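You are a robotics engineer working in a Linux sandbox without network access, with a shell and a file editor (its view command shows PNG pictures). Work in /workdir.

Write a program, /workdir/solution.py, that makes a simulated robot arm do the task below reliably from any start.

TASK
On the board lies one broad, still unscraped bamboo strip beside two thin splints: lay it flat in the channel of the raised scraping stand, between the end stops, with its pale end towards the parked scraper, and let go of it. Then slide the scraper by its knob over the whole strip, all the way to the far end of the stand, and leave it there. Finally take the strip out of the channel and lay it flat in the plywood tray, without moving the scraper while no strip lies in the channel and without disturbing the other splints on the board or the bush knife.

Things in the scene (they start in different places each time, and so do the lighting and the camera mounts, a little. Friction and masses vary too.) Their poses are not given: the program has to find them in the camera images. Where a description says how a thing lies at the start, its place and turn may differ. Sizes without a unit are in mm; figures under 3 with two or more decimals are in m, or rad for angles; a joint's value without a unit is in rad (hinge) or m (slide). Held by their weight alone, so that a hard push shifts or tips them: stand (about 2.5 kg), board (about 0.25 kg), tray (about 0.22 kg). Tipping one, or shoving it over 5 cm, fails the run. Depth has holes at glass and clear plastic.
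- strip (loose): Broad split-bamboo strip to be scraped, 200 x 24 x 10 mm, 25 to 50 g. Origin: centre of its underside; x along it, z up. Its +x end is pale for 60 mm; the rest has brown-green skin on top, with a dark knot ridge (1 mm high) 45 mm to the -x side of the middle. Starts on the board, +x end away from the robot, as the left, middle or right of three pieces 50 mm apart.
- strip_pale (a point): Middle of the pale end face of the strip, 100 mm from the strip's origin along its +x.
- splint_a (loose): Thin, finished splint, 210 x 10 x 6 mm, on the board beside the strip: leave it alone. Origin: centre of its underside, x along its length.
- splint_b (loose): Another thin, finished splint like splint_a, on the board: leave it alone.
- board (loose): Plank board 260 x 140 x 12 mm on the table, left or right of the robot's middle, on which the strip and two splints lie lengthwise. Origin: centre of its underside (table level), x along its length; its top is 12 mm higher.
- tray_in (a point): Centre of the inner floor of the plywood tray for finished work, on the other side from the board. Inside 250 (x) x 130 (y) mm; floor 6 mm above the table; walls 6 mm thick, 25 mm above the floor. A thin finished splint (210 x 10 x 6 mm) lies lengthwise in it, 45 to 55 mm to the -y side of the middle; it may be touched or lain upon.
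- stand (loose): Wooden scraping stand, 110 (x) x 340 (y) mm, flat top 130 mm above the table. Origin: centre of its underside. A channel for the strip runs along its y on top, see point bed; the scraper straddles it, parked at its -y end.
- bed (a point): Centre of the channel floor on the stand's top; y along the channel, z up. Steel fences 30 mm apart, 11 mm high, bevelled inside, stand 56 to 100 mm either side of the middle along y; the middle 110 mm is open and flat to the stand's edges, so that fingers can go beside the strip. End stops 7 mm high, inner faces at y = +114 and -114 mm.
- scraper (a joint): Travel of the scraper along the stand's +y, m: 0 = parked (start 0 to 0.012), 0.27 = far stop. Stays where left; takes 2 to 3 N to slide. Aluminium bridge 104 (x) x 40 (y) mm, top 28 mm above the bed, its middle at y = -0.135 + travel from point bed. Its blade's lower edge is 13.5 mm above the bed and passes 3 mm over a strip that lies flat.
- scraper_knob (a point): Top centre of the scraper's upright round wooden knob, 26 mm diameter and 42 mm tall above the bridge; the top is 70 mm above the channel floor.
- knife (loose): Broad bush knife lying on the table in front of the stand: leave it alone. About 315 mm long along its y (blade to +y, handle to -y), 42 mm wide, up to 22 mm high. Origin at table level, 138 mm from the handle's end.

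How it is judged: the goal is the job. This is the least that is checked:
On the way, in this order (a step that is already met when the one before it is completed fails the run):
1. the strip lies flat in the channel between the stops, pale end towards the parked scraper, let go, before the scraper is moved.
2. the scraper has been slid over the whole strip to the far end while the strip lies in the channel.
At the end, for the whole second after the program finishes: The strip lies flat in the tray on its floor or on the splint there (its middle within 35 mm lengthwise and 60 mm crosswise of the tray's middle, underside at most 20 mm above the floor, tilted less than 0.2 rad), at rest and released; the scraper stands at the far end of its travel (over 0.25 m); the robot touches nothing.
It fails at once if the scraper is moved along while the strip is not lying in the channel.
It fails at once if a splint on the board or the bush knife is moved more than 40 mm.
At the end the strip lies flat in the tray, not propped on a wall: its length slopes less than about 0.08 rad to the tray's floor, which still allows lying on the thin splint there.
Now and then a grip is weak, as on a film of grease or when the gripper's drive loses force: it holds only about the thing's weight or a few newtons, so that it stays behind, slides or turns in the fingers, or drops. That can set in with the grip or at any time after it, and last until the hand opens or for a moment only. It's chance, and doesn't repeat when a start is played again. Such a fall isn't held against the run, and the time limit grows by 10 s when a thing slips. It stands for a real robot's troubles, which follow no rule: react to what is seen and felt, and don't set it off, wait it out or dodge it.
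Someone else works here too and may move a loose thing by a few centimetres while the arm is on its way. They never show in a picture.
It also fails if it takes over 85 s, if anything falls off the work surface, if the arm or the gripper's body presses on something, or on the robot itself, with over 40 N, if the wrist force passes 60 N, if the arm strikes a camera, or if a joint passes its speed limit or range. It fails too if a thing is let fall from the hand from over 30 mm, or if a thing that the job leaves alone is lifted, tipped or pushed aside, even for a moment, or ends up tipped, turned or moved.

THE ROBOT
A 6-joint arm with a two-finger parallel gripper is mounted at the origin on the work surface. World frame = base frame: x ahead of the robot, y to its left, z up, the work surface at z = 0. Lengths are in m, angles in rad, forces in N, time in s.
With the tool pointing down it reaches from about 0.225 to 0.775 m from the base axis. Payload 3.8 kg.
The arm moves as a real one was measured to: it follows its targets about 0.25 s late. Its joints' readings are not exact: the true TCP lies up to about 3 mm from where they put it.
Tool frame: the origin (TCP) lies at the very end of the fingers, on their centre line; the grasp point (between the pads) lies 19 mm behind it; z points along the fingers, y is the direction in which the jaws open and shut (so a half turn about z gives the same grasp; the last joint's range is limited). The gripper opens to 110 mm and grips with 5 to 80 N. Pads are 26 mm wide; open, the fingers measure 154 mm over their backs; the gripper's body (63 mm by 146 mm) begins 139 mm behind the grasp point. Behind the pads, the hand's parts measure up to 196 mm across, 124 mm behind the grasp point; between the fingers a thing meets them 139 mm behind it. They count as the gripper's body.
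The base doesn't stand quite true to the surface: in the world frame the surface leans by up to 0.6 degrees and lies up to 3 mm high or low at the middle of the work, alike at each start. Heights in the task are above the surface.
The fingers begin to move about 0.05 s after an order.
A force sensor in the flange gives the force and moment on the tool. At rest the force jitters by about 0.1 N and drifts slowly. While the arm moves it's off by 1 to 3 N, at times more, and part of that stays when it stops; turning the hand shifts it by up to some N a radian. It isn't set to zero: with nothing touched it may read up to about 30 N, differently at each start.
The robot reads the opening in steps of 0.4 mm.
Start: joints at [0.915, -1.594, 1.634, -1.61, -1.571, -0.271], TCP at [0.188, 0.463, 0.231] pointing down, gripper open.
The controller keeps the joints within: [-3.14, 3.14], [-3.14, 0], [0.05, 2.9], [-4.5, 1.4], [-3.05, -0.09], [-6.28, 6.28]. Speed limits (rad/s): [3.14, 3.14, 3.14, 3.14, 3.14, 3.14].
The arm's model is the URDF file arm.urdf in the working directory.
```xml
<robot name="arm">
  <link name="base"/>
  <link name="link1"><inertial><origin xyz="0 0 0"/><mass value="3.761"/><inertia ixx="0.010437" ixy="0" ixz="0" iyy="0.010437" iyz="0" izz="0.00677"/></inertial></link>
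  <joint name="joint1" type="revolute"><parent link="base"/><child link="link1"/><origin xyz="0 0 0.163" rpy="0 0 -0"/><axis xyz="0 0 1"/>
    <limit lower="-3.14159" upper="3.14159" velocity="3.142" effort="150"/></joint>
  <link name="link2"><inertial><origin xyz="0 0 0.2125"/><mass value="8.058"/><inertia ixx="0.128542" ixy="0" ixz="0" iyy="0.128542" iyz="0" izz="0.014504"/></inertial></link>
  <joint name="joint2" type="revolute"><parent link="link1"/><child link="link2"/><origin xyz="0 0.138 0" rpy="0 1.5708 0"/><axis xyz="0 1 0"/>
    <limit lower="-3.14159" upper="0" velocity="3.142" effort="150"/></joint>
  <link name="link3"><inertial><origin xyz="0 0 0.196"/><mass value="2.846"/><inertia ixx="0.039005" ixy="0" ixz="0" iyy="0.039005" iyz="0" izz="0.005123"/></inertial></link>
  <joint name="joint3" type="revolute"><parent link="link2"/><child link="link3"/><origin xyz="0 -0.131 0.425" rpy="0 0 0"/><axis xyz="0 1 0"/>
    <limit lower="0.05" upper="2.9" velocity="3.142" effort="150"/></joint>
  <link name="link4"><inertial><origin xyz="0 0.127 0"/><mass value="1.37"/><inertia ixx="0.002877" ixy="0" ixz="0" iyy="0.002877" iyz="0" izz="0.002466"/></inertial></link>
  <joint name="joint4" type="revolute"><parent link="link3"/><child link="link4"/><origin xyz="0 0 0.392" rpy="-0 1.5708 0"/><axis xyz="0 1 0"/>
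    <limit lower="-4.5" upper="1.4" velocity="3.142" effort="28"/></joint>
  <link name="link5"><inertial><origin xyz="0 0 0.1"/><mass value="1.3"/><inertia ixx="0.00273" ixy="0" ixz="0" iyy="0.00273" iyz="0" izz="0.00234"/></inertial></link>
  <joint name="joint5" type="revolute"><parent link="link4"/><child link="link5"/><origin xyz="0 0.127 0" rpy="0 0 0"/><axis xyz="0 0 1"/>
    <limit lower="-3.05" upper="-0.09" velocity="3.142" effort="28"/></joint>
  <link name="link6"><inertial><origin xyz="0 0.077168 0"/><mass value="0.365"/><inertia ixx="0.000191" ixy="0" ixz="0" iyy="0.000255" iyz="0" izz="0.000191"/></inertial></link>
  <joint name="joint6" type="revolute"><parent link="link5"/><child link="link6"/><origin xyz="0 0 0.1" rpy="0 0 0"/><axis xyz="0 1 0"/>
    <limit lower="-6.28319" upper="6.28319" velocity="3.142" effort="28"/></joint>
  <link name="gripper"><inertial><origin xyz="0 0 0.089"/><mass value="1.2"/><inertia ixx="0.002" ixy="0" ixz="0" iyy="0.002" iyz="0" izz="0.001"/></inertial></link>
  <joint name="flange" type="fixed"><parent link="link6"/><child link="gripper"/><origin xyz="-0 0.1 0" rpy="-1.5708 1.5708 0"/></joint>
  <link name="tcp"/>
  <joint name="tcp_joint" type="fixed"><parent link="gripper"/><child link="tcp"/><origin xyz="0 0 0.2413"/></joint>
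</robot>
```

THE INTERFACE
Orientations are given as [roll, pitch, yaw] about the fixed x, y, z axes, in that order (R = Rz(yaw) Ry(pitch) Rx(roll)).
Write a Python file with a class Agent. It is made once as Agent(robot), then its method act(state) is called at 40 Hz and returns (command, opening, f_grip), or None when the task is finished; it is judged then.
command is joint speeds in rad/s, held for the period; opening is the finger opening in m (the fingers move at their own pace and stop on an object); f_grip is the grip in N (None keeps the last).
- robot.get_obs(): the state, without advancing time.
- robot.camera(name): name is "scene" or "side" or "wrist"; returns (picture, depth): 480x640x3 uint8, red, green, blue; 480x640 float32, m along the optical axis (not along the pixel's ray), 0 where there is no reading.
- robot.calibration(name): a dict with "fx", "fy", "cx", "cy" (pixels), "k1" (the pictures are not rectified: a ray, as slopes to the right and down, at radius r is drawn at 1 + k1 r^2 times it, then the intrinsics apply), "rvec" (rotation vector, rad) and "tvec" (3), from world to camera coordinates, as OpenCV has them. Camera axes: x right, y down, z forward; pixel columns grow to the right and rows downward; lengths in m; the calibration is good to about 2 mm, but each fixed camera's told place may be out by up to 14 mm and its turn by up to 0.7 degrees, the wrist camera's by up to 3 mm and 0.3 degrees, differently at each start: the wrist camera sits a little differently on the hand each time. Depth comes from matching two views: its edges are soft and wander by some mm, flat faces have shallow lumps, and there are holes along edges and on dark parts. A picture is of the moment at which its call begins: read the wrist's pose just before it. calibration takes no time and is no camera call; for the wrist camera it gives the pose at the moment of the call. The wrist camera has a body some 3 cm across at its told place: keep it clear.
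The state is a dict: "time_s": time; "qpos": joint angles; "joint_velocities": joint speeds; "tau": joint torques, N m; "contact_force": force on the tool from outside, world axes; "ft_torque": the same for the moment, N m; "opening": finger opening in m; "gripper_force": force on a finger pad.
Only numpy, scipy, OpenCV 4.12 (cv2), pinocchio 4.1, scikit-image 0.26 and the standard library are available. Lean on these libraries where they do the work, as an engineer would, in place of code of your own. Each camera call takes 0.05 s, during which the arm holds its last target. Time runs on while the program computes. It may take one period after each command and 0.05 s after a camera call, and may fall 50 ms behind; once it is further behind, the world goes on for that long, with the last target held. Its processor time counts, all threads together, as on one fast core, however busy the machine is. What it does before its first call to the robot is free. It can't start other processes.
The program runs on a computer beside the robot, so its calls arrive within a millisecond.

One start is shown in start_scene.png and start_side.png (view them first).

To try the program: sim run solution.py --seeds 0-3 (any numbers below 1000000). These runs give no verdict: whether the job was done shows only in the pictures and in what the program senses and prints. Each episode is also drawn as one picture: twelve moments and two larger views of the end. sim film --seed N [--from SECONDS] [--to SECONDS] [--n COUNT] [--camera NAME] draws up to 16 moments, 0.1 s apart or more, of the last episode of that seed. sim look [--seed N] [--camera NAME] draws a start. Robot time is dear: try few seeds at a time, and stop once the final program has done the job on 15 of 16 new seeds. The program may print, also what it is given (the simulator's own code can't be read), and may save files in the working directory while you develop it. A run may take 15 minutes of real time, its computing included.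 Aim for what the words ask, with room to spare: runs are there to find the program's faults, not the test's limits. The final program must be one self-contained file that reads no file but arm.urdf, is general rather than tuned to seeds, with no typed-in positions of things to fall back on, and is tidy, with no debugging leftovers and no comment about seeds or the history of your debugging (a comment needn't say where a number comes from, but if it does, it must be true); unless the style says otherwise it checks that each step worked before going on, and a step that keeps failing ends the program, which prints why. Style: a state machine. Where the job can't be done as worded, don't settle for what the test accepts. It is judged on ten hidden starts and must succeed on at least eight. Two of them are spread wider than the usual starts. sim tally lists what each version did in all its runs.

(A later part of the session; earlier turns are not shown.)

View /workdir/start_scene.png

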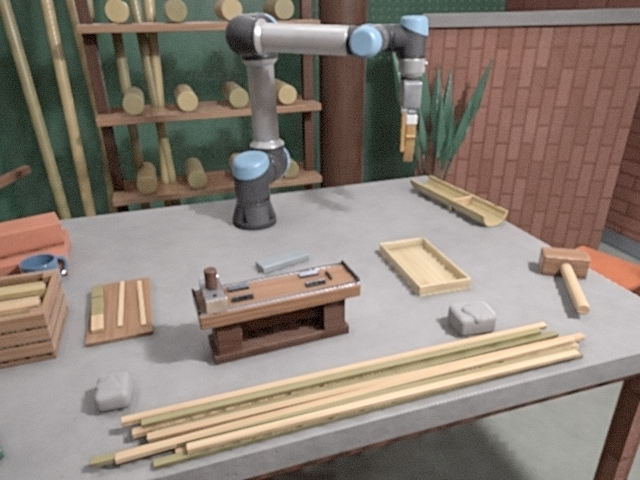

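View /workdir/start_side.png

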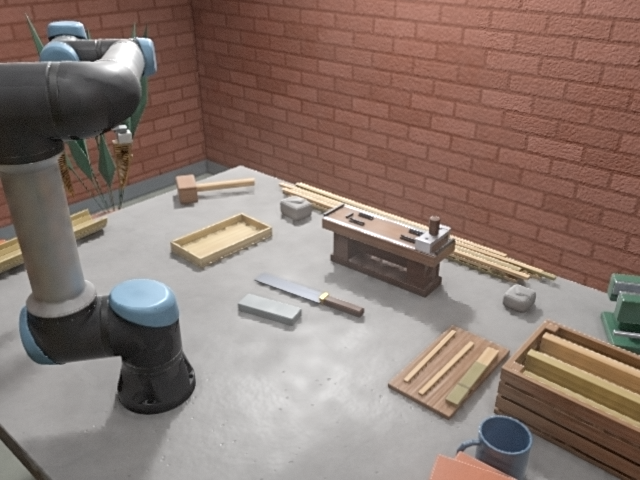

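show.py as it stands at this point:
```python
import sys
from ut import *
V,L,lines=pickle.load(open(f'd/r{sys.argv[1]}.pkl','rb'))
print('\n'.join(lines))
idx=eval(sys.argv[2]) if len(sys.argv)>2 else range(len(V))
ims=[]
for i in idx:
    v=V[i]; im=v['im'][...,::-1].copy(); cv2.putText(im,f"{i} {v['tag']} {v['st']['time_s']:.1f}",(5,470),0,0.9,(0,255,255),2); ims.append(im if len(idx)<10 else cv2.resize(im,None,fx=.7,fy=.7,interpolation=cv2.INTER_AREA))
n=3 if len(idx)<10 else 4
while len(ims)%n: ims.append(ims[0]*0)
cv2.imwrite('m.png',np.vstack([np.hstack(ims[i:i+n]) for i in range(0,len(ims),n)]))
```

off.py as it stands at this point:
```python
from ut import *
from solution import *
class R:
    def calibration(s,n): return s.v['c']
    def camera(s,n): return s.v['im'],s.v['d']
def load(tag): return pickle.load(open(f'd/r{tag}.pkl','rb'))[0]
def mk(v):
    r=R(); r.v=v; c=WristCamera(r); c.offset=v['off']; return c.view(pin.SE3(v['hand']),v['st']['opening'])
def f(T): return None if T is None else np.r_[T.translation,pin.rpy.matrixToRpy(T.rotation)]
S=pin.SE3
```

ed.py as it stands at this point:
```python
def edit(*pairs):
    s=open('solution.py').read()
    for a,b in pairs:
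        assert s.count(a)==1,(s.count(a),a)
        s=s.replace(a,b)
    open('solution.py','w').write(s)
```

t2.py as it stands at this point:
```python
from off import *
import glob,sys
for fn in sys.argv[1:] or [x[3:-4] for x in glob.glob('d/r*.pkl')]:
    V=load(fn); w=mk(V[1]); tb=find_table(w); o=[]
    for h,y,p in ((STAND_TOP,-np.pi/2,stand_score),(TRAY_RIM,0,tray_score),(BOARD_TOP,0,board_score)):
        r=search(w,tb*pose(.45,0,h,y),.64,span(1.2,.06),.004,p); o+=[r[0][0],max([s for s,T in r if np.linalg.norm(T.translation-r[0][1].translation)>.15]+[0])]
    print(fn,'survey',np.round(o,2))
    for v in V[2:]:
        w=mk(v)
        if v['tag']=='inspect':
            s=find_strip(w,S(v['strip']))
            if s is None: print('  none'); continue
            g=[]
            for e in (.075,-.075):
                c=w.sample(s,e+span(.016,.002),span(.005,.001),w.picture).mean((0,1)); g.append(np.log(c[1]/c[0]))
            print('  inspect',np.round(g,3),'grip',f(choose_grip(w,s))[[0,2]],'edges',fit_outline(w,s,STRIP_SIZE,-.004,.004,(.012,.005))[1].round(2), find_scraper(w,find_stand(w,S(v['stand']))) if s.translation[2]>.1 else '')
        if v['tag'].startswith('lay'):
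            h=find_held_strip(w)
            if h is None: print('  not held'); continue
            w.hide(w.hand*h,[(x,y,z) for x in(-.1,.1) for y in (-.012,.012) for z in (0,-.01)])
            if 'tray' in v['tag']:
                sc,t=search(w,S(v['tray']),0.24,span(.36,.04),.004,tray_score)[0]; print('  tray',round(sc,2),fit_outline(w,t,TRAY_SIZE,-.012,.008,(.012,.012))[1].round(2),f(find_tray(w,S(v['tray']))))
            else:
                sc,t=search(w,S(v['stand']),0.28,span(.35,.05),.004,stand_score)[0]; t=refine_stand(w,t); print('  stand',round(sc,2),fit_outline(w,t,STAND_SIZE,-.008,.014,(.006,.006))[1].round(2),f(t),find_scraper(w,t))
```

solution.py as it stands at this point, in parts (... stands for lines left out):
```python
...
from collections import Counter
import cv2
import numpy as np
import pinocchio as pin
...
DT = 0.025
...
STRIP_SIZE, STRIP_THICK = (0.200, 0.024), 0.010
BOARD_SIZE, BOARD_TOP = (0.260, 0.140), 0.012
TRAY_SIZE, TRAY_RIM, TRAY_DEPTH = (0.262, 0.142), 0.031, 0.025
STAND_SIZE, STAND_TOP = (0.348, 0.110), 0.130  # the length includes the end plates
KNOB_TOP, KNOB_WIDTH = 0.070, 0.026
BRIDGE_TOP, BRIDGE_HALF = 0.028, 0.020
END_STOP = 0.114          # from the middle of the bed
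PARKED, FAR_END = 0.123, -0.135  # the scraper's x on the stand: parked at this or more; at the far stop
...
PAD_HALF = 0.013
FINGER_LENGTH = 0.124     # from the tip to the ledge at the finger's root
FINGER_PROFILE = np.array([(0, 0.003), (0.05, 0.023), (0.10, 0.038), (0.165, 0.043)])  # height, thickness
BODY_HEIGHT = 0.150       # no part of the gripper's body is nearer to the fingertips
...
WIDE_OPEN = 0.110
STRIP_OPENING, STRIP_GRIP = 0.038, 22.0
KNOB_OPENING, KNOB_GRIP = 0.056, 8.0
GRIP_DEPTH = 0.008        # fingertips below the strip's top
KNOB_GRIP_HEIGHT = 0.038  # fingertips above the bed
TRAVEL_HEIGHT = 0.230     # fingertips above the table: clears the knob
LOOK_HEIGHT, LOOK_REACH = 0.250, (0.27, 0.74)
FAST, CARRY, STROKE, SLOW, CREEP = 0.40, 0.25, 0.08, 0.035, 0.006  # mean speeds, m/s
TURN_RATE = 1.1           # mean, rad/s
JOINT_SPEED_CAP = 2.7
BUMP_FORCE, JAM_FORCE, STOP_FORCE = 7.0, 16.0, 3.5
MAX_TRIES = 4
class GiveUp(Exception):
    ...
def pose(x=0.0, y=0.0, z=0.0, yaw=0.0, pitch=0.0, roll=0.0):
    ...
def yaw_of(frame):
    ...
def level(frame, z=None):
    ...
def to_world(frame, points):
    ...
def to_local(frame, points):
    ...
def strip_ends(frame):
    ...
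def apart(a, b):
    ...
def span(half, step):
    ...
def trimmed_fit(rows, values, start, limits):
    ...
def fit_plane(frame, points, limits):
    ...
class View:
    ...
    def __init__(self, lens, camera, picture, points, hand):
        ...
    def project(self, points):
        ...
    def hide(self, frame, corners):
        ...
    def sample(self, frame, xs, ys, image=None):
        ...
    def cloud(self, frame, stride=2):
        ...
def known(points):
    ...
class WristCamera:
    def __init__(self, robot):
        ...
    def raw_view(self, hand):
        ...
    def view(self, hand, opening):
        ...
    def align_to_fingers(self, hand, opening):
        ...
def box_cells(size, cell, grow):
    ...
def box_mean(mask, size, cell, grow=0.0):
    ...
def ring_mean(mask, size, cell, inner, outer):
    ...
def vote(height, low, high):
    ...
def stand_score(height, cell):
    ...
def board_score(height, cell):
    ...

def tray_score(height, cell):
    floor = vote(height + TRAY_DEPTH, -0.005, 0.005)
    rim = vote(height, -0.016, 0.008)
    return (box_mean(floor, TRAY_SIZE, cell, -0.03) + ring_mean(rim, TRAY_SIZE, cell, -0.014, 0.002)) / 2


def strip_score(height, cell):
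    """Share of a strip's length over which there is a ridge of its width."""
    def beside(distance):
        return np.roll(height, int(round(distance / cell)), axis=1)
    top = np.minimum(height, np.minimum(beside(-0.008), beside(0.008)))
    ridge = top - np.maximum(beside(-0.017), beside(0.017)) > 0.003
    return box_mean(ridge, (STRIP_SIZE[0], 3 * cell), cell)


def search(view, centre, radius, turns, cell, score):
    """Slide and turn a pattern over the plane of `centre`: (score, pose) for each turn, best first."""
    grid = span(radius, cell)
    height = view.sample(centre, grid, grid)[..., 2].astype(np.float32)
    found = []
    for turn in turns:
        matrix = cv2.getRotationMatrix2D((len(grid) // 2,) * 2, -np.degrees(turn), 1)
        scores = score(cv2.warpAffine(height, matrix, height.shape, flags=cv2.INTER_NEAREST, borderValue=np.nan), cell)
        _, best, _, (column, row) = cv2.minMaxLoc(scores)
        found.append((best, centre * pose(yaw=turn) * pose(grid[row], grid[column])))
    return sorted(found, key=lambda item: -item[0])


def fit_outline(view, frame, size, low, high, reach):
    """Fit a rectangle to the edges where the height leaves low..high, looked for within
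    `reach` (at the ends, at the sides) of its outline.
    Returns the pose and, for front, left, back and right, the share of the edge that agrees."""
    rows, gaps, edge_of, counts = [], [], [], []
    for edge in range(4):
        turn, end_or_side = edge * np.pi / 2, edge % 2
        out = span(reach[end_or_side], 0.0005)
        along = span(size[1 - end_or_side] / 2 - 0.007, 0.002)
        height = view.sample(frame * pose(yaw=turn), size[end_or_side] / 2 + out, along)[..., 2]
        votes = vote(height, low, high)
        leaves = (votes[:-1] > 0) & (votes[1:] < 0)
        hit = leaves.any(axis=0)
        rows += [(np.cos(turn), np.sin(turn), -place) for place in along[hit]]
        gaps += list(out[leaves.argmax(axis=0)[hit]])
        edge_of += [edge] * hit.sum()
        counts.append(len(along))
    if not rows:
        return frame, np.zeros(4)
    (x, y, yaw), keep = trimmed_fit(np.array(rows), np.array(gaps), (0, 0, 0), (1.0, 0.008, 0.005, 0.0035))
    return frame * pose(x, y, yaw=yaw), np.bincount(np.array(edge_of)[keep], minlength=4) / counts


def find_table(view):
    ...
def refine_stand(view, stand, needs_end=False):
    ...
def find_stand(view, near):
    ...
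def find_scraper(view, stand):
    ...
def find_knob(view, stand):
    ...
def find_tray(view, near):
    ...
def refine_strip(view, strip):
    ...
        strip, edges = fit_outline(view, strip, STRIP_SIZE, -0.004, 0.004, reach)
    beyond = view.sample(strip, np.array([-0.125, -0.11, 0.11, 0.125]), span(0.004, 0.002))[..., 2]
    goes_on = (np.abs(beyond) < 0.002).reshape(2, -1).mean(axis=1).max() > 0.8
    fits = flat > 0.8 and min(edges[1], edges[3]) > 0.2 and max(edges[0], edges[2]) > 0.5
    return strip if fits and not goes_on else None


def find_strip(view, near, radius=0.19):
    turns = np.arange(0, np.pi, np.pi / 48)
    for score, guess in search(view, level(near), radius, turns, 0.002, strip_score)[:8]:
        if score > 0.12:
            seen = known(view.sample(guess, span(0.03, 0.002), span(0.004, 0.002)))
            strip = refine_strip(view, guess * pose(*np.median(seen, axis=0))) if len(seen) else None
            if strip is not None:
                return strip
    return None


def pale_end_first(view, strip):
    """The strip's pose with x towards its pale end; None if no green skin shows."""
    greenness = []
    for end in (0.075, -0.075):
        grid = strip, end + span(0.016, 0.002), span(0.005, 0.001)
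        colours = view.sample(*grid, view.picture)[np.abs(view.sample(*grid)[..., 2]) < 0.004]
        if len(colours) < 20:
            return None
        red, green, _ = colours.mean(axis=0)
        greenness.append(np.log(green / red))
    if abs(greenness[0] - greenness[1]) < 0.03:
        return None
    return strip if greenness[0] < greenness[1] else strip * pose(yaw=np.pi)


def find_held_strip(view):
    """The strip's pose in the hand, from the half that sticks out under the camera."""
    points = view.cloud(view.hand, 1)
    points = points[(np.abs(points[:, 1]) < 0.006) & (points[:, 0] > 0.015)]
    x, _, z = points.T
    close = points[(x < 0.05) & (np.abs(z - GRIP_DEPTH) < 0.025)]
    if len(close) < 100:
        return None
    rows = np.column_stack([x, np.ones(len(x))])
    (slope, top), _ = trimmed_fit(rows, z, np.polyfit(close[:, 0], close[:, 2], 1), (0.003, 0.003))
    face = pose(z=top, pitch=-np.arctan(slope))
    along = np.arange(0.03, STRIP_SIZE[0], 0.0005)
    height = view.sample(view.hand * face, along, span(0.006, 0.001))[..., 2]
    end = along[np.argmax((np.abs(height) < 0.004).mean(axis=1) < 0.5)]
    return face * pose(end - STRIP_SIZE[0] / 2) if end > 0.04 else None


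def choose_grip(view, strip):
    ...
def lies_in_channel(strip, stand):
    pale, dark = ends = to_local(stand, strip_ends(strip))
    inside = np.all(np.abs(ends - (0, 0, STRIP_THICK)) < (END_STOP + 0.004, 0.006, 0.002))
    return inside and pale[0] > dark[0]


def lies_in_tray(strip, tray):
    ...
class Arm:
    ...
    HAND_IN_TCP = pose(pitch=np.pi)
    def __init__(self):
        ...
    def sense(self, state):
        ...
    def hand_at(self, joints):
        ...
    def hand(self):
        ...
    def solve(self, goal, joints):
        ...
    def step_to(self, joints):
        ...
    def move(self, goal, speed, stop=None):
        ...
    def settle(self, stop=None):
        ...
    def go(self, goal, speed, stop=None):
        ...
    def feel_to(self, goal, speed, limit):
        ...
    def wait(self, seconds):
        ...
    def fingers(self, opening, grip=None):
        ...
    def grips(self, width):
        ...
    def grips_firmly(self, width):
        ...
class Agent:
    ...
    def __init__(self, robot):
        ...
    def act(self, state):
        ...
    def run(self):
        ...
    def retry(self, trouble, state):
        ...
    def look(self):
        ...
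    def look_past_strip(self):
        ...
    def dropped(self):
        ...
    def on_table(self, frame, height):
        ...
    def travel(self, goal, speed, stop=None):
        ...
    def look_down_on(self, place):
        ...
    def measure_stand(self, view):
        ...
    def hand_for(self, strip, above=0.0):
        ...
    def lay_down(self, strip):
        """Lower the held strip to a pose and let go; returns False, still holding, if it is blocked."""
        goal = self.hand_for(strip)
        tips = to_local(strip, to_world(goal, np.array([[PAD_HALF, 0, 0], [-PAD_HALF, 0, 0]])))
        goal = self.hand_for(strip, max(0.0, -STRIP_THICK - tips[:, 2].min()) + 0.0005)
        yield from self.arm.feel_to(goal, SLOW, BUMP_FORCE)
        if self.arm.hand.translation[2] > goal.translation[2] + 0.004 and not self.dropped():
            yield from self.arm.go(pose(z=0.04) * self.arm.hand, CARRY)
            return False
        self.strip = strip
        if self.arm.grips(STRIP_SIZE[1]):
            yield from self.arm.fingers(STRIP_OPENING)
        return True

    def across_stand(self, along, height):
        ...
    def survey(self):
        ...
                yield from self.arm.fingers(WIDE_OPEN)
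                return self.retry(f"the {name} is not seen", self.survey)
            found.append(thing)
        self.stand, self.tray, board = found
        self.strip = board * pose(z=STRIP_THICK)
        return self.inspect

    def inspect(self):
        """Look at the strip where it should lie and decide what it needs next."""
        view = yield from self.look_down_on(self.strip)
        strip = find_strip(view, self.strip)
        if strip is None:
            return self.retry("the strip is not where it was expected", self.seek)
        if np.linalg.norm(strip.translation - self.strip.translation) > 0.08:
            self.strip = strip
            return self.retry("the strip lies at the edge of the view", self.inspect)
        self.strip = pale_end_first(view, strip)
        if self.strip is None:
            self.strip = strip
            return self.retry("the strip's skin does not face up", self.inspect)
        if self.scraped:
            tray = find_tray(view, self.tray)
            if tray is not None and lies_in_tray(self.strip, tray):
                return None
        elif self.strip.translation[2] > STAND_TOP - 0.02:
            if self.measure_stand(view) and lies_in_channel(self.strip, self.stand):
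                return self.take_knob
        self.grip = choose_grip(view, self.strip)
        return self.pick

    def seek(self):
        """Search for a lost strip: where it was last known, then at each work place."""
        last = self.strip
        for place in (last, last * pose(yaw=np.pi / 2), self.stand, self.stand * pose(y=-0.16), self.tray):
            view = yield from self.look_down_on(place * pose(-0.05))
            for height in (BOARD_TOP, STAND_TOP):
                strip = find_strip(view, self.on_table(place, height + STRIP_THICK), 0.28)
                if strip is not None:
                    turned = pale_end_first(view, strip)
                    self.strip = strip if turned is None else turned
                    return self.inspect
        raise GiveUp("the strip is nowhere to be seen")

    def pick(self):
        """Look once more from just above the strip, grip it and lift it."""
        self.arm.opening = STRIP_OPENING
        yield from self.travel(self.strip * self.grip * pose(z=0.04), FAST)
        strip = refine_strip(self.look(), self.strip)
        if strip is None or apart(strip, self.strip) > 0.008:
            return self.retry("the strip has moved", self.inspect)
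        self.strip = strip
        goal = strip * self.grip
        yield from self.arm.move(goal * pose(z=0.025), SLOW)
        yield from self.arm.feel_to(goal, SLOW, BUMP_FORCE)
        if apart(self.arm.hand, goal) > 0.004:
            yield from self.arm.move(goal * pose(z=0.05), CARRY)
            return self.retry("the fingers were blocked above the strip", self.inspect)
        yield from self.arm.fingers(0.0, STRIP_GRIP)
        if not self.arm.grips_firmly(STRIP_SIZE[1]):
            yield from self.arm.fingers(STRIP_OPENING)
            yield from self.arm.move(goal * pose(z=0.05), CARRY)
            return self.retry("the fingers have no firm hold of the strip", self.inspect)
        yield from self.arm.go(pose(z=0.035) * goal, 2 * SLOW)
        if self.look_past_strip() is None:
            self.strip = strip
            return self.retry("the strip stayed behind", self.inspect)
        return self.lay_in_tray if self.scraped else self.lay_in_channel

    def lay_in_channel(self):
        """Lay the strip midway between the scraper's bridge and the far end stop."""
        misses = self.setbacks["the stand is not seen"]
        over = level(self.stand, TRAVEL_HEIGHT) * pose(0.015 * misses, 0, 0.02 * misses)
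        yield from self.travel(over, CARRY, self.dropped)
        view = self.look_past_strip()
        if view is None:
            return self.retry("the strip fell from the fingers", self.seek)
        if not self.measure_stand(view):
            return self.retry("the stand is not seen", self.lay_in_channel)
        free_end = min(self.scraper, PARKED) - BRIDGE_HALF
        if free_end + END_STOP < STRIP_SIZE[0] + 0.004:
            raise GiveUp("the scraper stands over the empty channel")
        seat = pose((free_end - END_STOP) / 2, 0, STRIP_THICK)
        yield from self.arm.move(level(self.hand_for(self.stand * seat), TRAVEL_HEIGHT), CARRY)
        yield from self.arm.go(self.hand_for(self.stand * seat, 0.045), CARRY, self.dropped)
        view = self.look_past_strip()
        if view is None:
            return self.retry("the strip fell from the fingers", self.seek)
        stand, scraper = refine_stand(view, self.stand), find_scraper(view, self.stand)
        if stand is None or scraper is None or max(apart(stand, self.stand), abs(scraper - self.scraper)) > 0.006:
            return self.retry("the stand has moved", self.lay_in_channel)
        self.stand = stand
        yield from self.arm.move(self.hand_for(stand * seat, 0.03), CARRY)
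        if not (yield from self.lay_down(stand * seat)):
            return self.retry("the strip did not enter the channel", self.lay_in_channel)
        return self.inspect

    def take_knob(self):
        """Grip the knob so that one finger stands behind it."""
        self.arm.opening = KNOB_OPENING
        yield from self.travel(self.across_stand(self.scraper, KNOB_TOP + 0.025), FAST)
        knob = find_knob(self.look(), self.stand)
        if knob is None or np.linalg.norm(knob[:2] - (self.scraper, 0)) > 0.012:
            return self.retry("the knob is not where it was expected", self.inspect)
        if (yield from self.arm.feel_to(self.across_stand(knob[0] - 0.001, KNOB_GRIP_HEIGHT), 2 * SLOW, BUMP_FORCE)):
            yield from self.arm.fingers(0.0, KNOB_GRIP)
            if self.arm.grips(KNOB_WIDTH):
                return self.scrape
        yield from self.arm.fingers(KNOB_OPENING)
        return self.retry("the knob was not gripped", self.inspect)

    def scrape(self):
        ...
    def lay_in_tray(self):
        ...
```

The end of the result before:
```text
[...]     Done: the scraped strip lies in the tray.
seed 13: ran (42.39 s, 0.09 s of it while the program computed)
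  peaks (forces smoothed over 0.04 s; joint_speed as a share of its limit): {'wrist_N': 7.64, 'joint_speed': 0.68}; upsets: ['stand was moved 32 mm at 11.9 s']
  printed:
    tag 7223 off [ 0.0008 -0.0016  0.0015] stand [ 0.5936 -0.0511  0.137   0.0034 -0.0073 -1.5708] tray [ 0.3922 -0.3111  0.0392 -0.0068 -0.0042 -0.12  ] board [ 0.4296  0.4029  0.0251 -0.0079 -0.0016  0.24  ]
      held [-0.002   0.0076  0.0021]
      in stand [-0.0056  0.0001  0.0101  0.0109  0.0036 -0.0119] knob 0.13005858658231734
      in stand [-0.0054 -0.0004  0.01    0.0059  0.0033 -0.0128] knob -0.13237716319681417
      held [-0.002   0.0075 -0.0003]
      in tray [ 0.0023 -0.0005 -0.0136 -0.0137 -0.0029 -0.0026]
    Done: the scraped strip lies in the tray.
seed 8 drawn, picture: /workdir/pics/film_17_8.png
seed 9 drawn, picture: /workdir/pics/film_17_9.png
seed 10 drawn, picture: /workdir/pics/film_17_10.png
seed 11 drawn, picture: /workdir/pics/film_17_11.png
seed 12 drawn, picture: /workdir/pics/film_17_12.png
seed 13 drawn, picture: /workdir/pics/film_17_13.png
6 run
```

```bash
cd /workdir; python3 show.py 73815 "[5,6,7]" | sed -n 3,5p; cp m.png m2.png; python3 show.py 80564 "range(-9,-3)" | tail -9; python3 t2.py 73815; python3 -c "
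import cv2,numpy as np
cv2.imwrite('m.png',np.vstack([cv2.imread('m.png'),cv2.imread('m2.png')]))
from off import *
v=load(80564)[-7]; w=mk(v)
for sc,g in search(w,level(S(v['strip'])),.19,np.arange(0,np.pi,np.pi/48),.002,strip_score)[:8]: print(sc,f(g))
print(f(S(v['strip'])),f(refine_strip(w,S(v['strip']))))
"
```

View /workdir/m.png

```text
9.9 end pick strip [ 0.5425  0.359   0.056   0.0008  0.0027 -0.5901] held [-0.0005  0.008   0.0029] knob None stand [ 0.6149  0.0363  0.1308 -1.4508] op 0.0214 gf 22.0
15.6 end lay_in_channel strip [ 0.6158  0.047   0.1409  0.004  -0.0039 -1.4639] held [0.     0.008  0.0031] knob 0.1276359940857582 stand [ 0.6165  0.0415  0.1309 -1.4639] op 0.0381 gf 0.0
16.8 end inspect strip [ 0.616   0.05    0.1409  0.0062  0.0012 -1.462 ] held [0.     0.008  0.0031] knob 0.12720704196472718 stand [ 0.6173  0.0371  0.1309 -1.4719] op 0.1100 gf 0.0
36.2 end inspect strip [ 0.6956  0.0587  0.1423 -0.0298  0.003  -1.4975] held [-0.001   0.0074  0.0017] knob -0.13213537032443765 stand [ 0.6962  0.0546  0.1323 -1.4931] op 0.1100 gf 0.0
40.1 end pick strip [ 0.6955  0.0592  0.1764 -0.0098  0.0007 -1.499 ] held [-0.0005  0.0077  0.004 ] knob -0.13213537032443765 stand [ 0.6962  0.0546  0.1323 -1.4931] op 0.0198 gf 22.0
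46.8 end lay_in_tray strip [ 0.4413 -0.3822  0.02   -0.0066 -0.0007 -0.1341] held [-0.0005  0.0078  0.0047] knob -0.13213537032443765 stand [ 0.6962  0.0546  0.1323 -1.4931] op 0.0381 gf 0.0
48.3 end inspect strip [ 0.4413 -0.3822  0.02   -0.0066 -0.0007 -0.1341] held [-0.0005  0.0078  0.0047] knob -0.13213537032443765 stand [ 0.6962  0.0546  0.1323 -1.4931] op 0.1100 gf 0.0
49.3 end seek strip [ 0.4419 -0.383   0.0214 -0.0227  0.0018 -0.1358] held [-0.0005  0.0078  0.0047] knob -0.13213537032443765 stand [ 0.6962  0.0546  0.1323 -1.4931] op 0.1100 gf 0.0
50.3 end inspect strip [ 0.4419 -0.383   0.0214 -0.0227  0.0018 -0.1358] held [-0.0005  0.0078  0.0047] knob -0.13213537032443765 stand [ 0.6962  0.0546  0.1323 -1.4931] op 0.1100 gf 0.0
51.3 end seek strip [ 0.4414 -0.3829  0.0213  0.0087 -0.     -0.1342] held [-0.0005  0.0078  0.0047] knob -0.13213537032443765 stand [ 0.6962  0.0546  0.1323 -1.4931] op 0.1100 gf 0.0
52.4 end inspect strip [ 0.4414 -0.3829  0.0213  0.0087 -0.     -0.1342] held [-0.0005  0.0078  0.0047] knob -0.13213537032443765 stand [ 0.6962  0.0546  0.1323 -1.4931] op 0.1100 gf 0.0
53.4 end seek strip [ 0.442  -0.3829  0.0214  0.0045  0.0029 -0.1352] held [-0.0005  0.0078  0.0047] knob -0.13213537032443765 stand [ 0.6962  0.0546  0.1323 -1.4931] op 0.1100 gf 0.0
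73815 survey [0.89 0.   0.84 0.1  0.94 0.26]
  inspect [-0.069 -0.173] grip [ 0.    -0.008] edges [1. 1. 1. 1.] 
  stand 0.34 [0.94 0.5  0.1  0.47] [ 0.6168  0.037   0.1309  0.0023 -0.0035 -1.4647] 0.1276359940857582
  stand 0.39 [0.06 0.49 0.   0.47] [ 0.6165  0.0415  0.1309  0.004  -0.0039 -1.4639] 0.13062283142603404
  inspect [-0.167 -0.065] grip [ 0.    -0.008] edges [1. 1. 1. 1.] 0.12720704196472718
  inspect [-0.167 -0.065] grip [ 0.    -0.008] edges [1.  1.  0.2 1. ] -0.13418386715529193
  tray 0.27 [0.98 0.62 0.   0.62] [ 0.4417 -0.3278  0.0337 -0.0022  0.0002  0.1457]
  tray 0.27 [0.98 0.59 0.   0.57] [ 0.4413 -0.3276  0.0337 -0.0022  0.0002  0.1407]
  inspect [-0.175 -0.067] grip [ 0.    -0.008] edges [1.   0.98 1.   1.  ] 
1.0 [ 0.4728 -0.5681  0.02    0.      0.     -0.1341]
0.6237623691558838 [ 0.441  -0.5626  0.02    0.      0.     -0.0687]
0.5478547811508179 [ 0.4747 -0.5706  0.02    0.     -0.      2.942 ]
0.4125412404537201 [ 0.4048 -0.5621  0.02    0.      0.     -0.0032]
0.34983497858047485 [ 0.4046 -0.5649  0.02    0.     -0.      0.0622]
0.3465346395969391 [ 0.4719 -0.575   0.02    0.     -0.      2.8766]
0.3003300428390503 [ 0.4147 -0.5671  0.02    0.     -0.      0.1277]
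0.264026403427124 [ 0.4502 -0.6018  0.02    0.     -0.      0.6513]
[ 0.4413 -0.3822  0.02   -0.0066 -0.0007 -0.1341] [ 0.4421 -0.3829  0.0213 -0.0069  0.0031 -0.1396]
```

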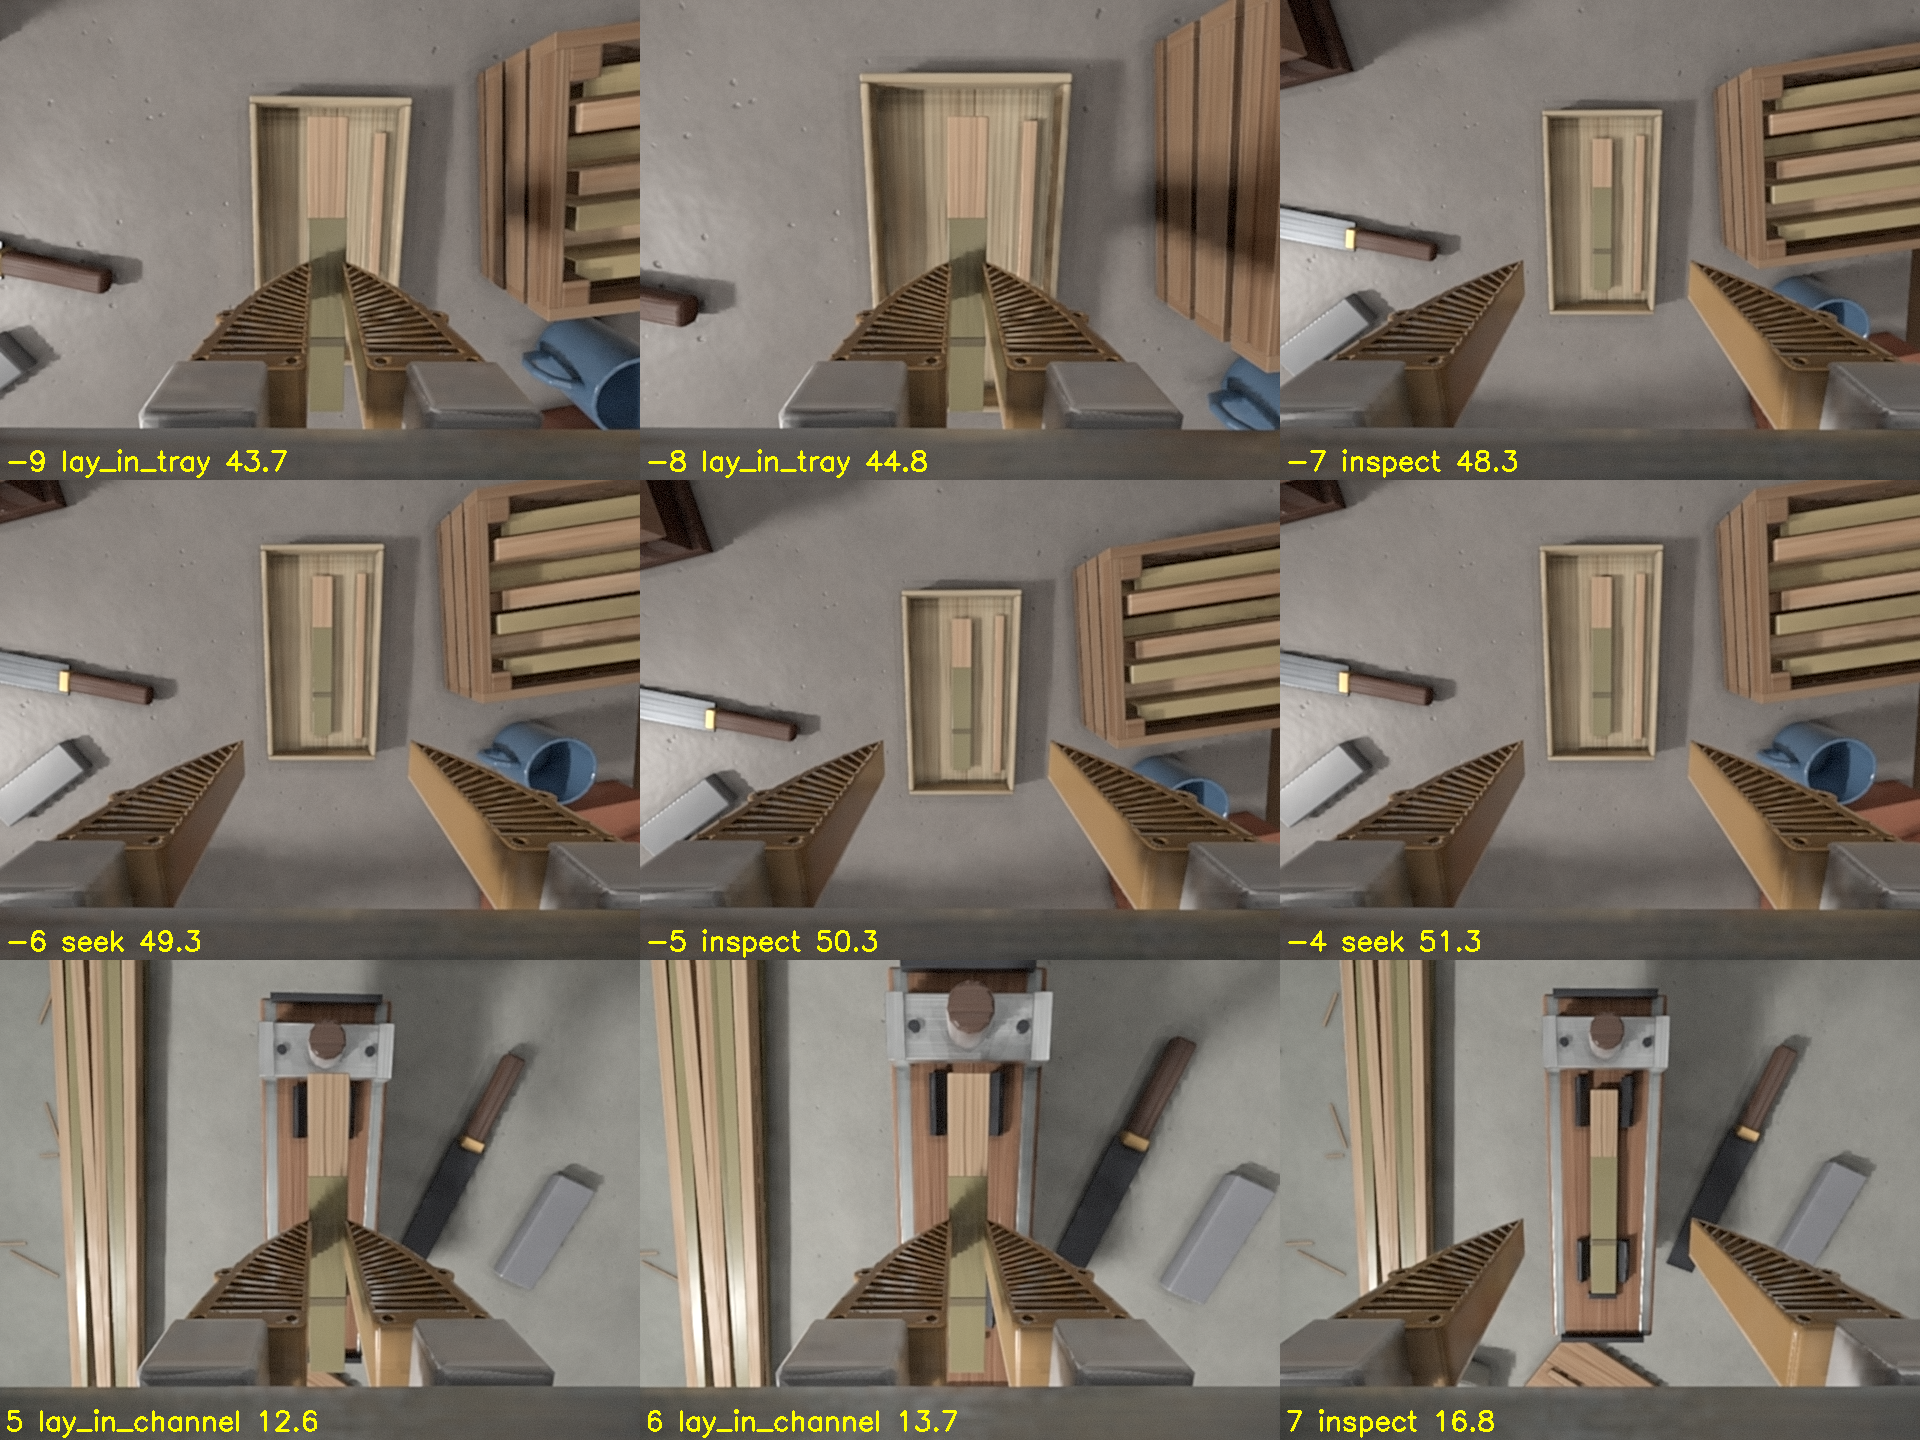

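```bash
cd /workdir; python3 - <<'E'
from ed import edit
s=open('solution.py').read()
def between(a,b): return s[s.index(a):s.index(b)]
edit(
(between("def strip_score","def fit_outline"),'''def strip_score(height, cell):
    """Share of a strip's length over which there is a flat ridge of its width."""
    def beside(distance):
        return ndimage.shift(height, (0, round(distance / cell)), order=0, cval=np.nan)
    top = np.minimum(height, np.minimum(beside(-0.008), beside(0.008)))
    rise = top - np.maximum(beside(-0.016), beside(0.016))
    ridge = (rise > 0.003) & (height - top < 0.005) & (np.abs(height) < 0.05)
    return box_mean(ridge, (STRIP_SIZE[0], 3 * cell), cell)


def search(view, centre, radius, turns, cell, score, peaks=1):
    """Slide and turn a pattern over the plane of `centre`: the best (score, pose) of each turn, sorted."""
    grid = span(radius, cell)
    height = view.sample(centre, grid, grid)[..., 2].astype(np.float32)
    found = []
    for turn in turns:
        matrix = cv2.getRotationMatrix2D((len(grid) // 2,) * 2, -np.degrees(turn), 1)
        scores = score(cv2.warpAffine(height, matrix, height.shape, flags=cv2.INTER_NEAREST, borderValue=np.nan), cell)
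        for _ in range(peaks):
            _, best, _, (column, row) = cv2.minMaxLoc(scores)
            found.append((best, centre * pose(yaw=turn) * pose(grid[row], grid[column])))
            scores[:, np.abs(grid - grid[column]) < 0.015] = 0
    return sorted(found, key=lambda item: -item[0])


'''.replace('''    def beside(distance):
        return ndimage.shift(height, (0, round(distance / cell)), order=0, cval=np.nan)
''','''    margin = round(0.016 / cell)
    padded = np.pad(height, ((0, 0), (margin, margin)), constant_values=np.nan)

    def beside(distance):
        return padded[:, margin + round(distance / cell):][:, :height.shape[1]]

''')),
("""        hit = leaves.any(axis=0)
""","""        hit = leaves.any(axis=0)
        hit &= hit.mean() > 0.15
"""),
(between("def find_strip(","def pale_end_first"),'''def find_strip(view, near, radius=0.19):
    """The strip's pose (None if it is not seen) and whether its skin faces up."""
    tried, shaped_like_it = [], []
    for score, guess in search(view, level(near), radius, np.arange(48) * np.pi / 48, 0.002, strip_score, peaks=3):
        if score < 0.12 or len(tried) >= 12:
            break
        seen = known(view.sample(guess, span(0.03, 0.002), span(0.004, 0.002)))
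        if not len(seen) or any(apart(guess, other) < 0.012 for other in tried):
            continue
        tried.append(guess)
        strip = refine_strip(view, guess * pose(*np.median(seen, axis=0)))
        if strip is not None:
            turned = pale_end_first(view, strip)
            if turned is not None:
                return turned, True
            shaped_like_it.append(strip)
    return min(shaped_like_it, key=lambda one: np.linalg.norm(one.translation - near.translation), default=None), False


'''),
("(END_STOP + 0.004, 0.006, 0.002)","(END_STOP + 0.008, 0.006, 0.002)"),
("    return face * pose(end - STRIP_SIZE[0] / 2) if end > 0.04 else None",
 "    shift = end - STRIP_SIZE[0] / 2\n    return face * pose(shift) if abs(shift) < 0.04 and abs(slope) < 0.35 else None"),
('''"""The strip's pose in the hand, from the half that sticks out under the camera."""''',
 '''"""The strip's pose in the hand, from the half under the camera; None if it is gone or far askew."""'''),
(between("    def inspect(self)","    def pick(self)"),'''    def inspect(self):
        """Look at the strip where it should lie and decide what it needs next."""
        view = yield from self.look_down_on(self.strip)
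        strip, skin_up = find_strip(view, self.strip)
        if strip is None:
            return self.retry("the strip is not where it was expected", self.seek)
        off_centre = np.linalg.norm(strip.translation - self.strip.translation)
        self.strip = strip
        if off_centre > 0.09:
            return self.retry("the strip lies at the edge of the view", self.inspect)
        if self.scraped:
            tray = find_tray(view, self.tray)
            if tray is not None and lies_in_tray(strip, tray):
                return None
        elif not skin_up:
            return self.retry("the strip's skin does not face up", self.seek)
        elif strip.translation[2] > STAND_TOP - 0.02:
            if not self.measure_stand(view):
                return self.retry("the stand is not seen under the strip", self.inspect)
            if lies_in_channel(strip, self.stand):
                return self.take_knob
        self.grip = choose_grip(view, strip)
        return self.pick

    def recover(self):
        """The strip no longer sits right in the hand: feel whether it is still there at all."""
        yield from self.arm.fingers(0.0)
        return self.put_down if self.arm.state["opening"] > 0.003 else self.seek

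    def put_down(self):
        """Set a strip that hangs askew down in the tray, where it can be gripped anew."""
        floor = self.tray * pose(z=0.003 - TRAY_DEPTH)
        yield from self.travel(floor * pose(z=0.16), CARRY)
        yield from self.arm.feel_to(floor, SLOW, BUMP_FORCE)
        yield from self.arm.fingers(STRIP_OPENING)
        self.strip = floor
        return self.seek

    def seek(self):
        """Search for a lost strip: where it was last known, then at each work place."""
        last = self.strip
        for place in (last, last * pose(yaw=np.pi / 2), self.stand, self.stand * pose(y=-0.16), self.tray):
            view = yield from self.look_down_on(place * pose(-0.05))
            for height in (BOARD_TOP, STAND_TOP):
                strip, _ = find_strip(view, self.on_table(place, height + STRIP_THICK), 0.28)
                if strip is not None:
                    self.strip = strip
                    return self.inspect
        raise GiveUp("the strip is nowhere to be seen")

'''),
("""            self.strip = strip
            return self.retry("the strip stayed behind", self.inspect)""","""            self.strip = strip
            return self.retry("the strip slipped as it was lifted", self.recover)"""),
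(between("    def lay_in_channel(self)","    def take_knob(self)"),'''    def lay_in_channel(self):
        """Lay the strip midway between the scraper's bridge and the far end stop, looking on the way down."""
        misses = self.setbacks["the stand is not seen"]
        yield from self.travel(level(self.stand, TRAVEL_HEIGHT) * pose(0.015 * misses, 0, 0.02 * misses),
                               CARRY, self.dropped)
        view = self.look_past_strip()
        if view is None:
            return self.retry("the strip slipped on its way", self.recover)
        if not self.measure_stand(view):
            return self.retry("the stand is not seen", self.lay_in_channel)
        free_end = min(self.scraper, PARKED) - BRIDGE_HALF
        if free_end + END_STOP < STRIP_SIZE[0] + 0.004:
            return self.retry("the scraper stands over the empty channel", self.lay_in_channel)
        seat = pose((free_end - END_STOP) / 2, 0, STRIP_THICK)
        yield from self.arm.move(level(self.hand_for(self.stand * seat), TRAVEL_HEIGHT), CARRY)
        for height in (0.045, 0.018):
            yield from self.arm.go(self.hand_for(self.stand * seat, height), CARRY, self.dropped)
            view = self.look_past_strip()
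            if view is None:
                return self.retry("the strip slipped on its way", self.recover)
            stand, scraper = refine_stand(view, self.stand), find_scraper(view, self.stand)
            if stand is None or scraper is None or max(apart(stand, self.stand), abs(scraper - self.scraper)) > 0.006:
                yield from self.arm.move(level(self.arm.hand, TRAVEL_HEIGHT), CARRY)
                return self.retry("the stand has moved", self.lay_in_channel)
            self.stand = stand
        if not (yield from self.lay_down(self.stand * seat)):
            return self.retry("the strip did not enter the channel", self.lay_in_channel)
        return self.inspect

'''),
("""                return self.retry("the strip fell from the fingers", self.seek)""","""                return self.retry("the strip slipped on its way", self.recover)"""),
("""        yield from self.arm.feel_to(goal, SLOW, BUMP_FORCE)
        if self.arm.hand.translation[2]""","""        yield from self.arm.feel_to(goal, 0.7 * SLOW, BUMP_FORCE)
        if self.arm.hand.translation[2]"""),
)
E
sed -i "s/s=find_strip(w,S(v\['strip'\]))/s=find_strip(w,S(v['strip']))[0]/" t2.py; python3 t2.py > t2.out; grep -c inspect t2.out; grep -E "none|not held" t2.out; grep -A3 "^73815" t2.out; grep inspect t2.out | grep -v "grip \[ 0.    -0.008\]"
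cat > drop.py <<'E'

_B2=Agent
class Agent(_B2):
    """development only: lets the strip go once during a carry, to exercise the recovery"""
    def __init__(s,robot):
        super().__init__(robot); g=np.random.default_rng(int(s.tag)); s.when=g.choice(['lay_in_channel','lay_in_tray']); s.delay=g.uniform(0.9,2.3); s.t0=None
    def act(s,st):
        r=super().act(st)
        if s.cur==s.when and s.t0 is None: s.t0=st['time_s']+s.delay; print('test drop at',s.t0,s.when)
        if r is not None and s.t0 and 0<st['time_s']-s.t0<0.13: return r[0],0.028,r[2]
        return r
E
cat solution.py hook.py drop.py > devdrop.py; sim run devdrop.py --seeds 14-15
```

```text
53
73815 survey [0.89 0.   0.84 0.1  0.94 0.26]
  inspect [-0.173 -0.069] grip [ 0.    -0.008] edges [1. 1. 1. 1.] 
  stand 0.34 [0.94 0.49 0.   0.47] [ 0.6168  0.0368  0.1309  0.0023 -0.0035 -1.4631] 0.12743716400350896
  stand 0.39 [0.   0.49 0.   0.43] [ 0.6168  0.037   0.131   0.004  -0.004  -1.4623] 0.12621043799402865
seed 14: ran (51.83 s, 0.08 s of it while the program computed)
  peaks (forces smoothed over 0.04 s; joint_speed as a share of its limit): {'wrist_N': 7.15, 'joint_speed': 0.78}
  printed:
    tag 94567 off [-0.001  -0.001  -0.0004] stand [ 0.6378 -0.1156  0.1307  0.0015 -0.0029 -1.5708] tray [ 0.5261  0.3636  0.0302 -0.0031 -0.0009  0.18  ] board [ 0.4355 -0.3306  0.023  -0.0032 -0.0002  0.42  ]
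      held [-0.002   0.008   0.0008]
    test drop at 11.076259981306762 lay_in_channel
    11.3 s: the strip slipped on its way; going to 'recover'.
      held [-0.002   0.008   0.0009]
      in stand [-0.004   0.0001  0.01    0.0214  0.0061  0.0086] knob 0.13618596034771416
      in stand [-0.0033  0.0003  0.01   -0.0006  0.0042  0.0054] knob -0.13269461331511398
      held [-0.002   0.008   0.0003]
      in tray [ 0.0028  0.0014 -0.0155  0.0317  0.005  -0.0052]
    Done: the scraped strip lies in the tray.
seed 15: ran (52.13 s, 0.08 s of it while the program computed)
  peaks (forces smoothed over 0.04 s; joint_speed as a share of its limit): {'wrist_N': 9.78, 'joint_speed': 0.7}
  printed:
    tag 78351 off [0.0013 0.0027 0.0016] stand [ 0.6488  0.1416  0.1313 -0.0036 -0.0032 -1.6908] tray [ 0.4301 -0.3479  0.0345 -0.0027  0.0039  0.    ] board [ 0.3808  0.2945  0.0239 -0.0032  0.0036 -0.12  ]
      held [-0.001   0.0079  0.0033]
      in stand [-0.005  -0.0001  0.0101  0.0099  0.0026  0.0073] knob 0.12994513254370105
      in stand [-0.0057 -0.0002  0.0101  0.0022  0.0024  0.0049] knob -0.13325283544830527
      held [-0.0005  0.0079  0.0032]
    test drop at 35.49864990047638 lay_in_tray
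    35.8 s: the strip slipped on its way; going to 'recover'.
      held [0.019  0.0078 0.0049]
      in tray [ 0.0005  0.0002 -0.0144  0.0197 -0.0005  0.0034]
    Done: the scraped strip lies in the tray.
seed 14 drawn, picture: /workdir/pics/film_19_14.png
seed 15 drawn, picture: /workdir/pics/film_19_15.png
2 run
```

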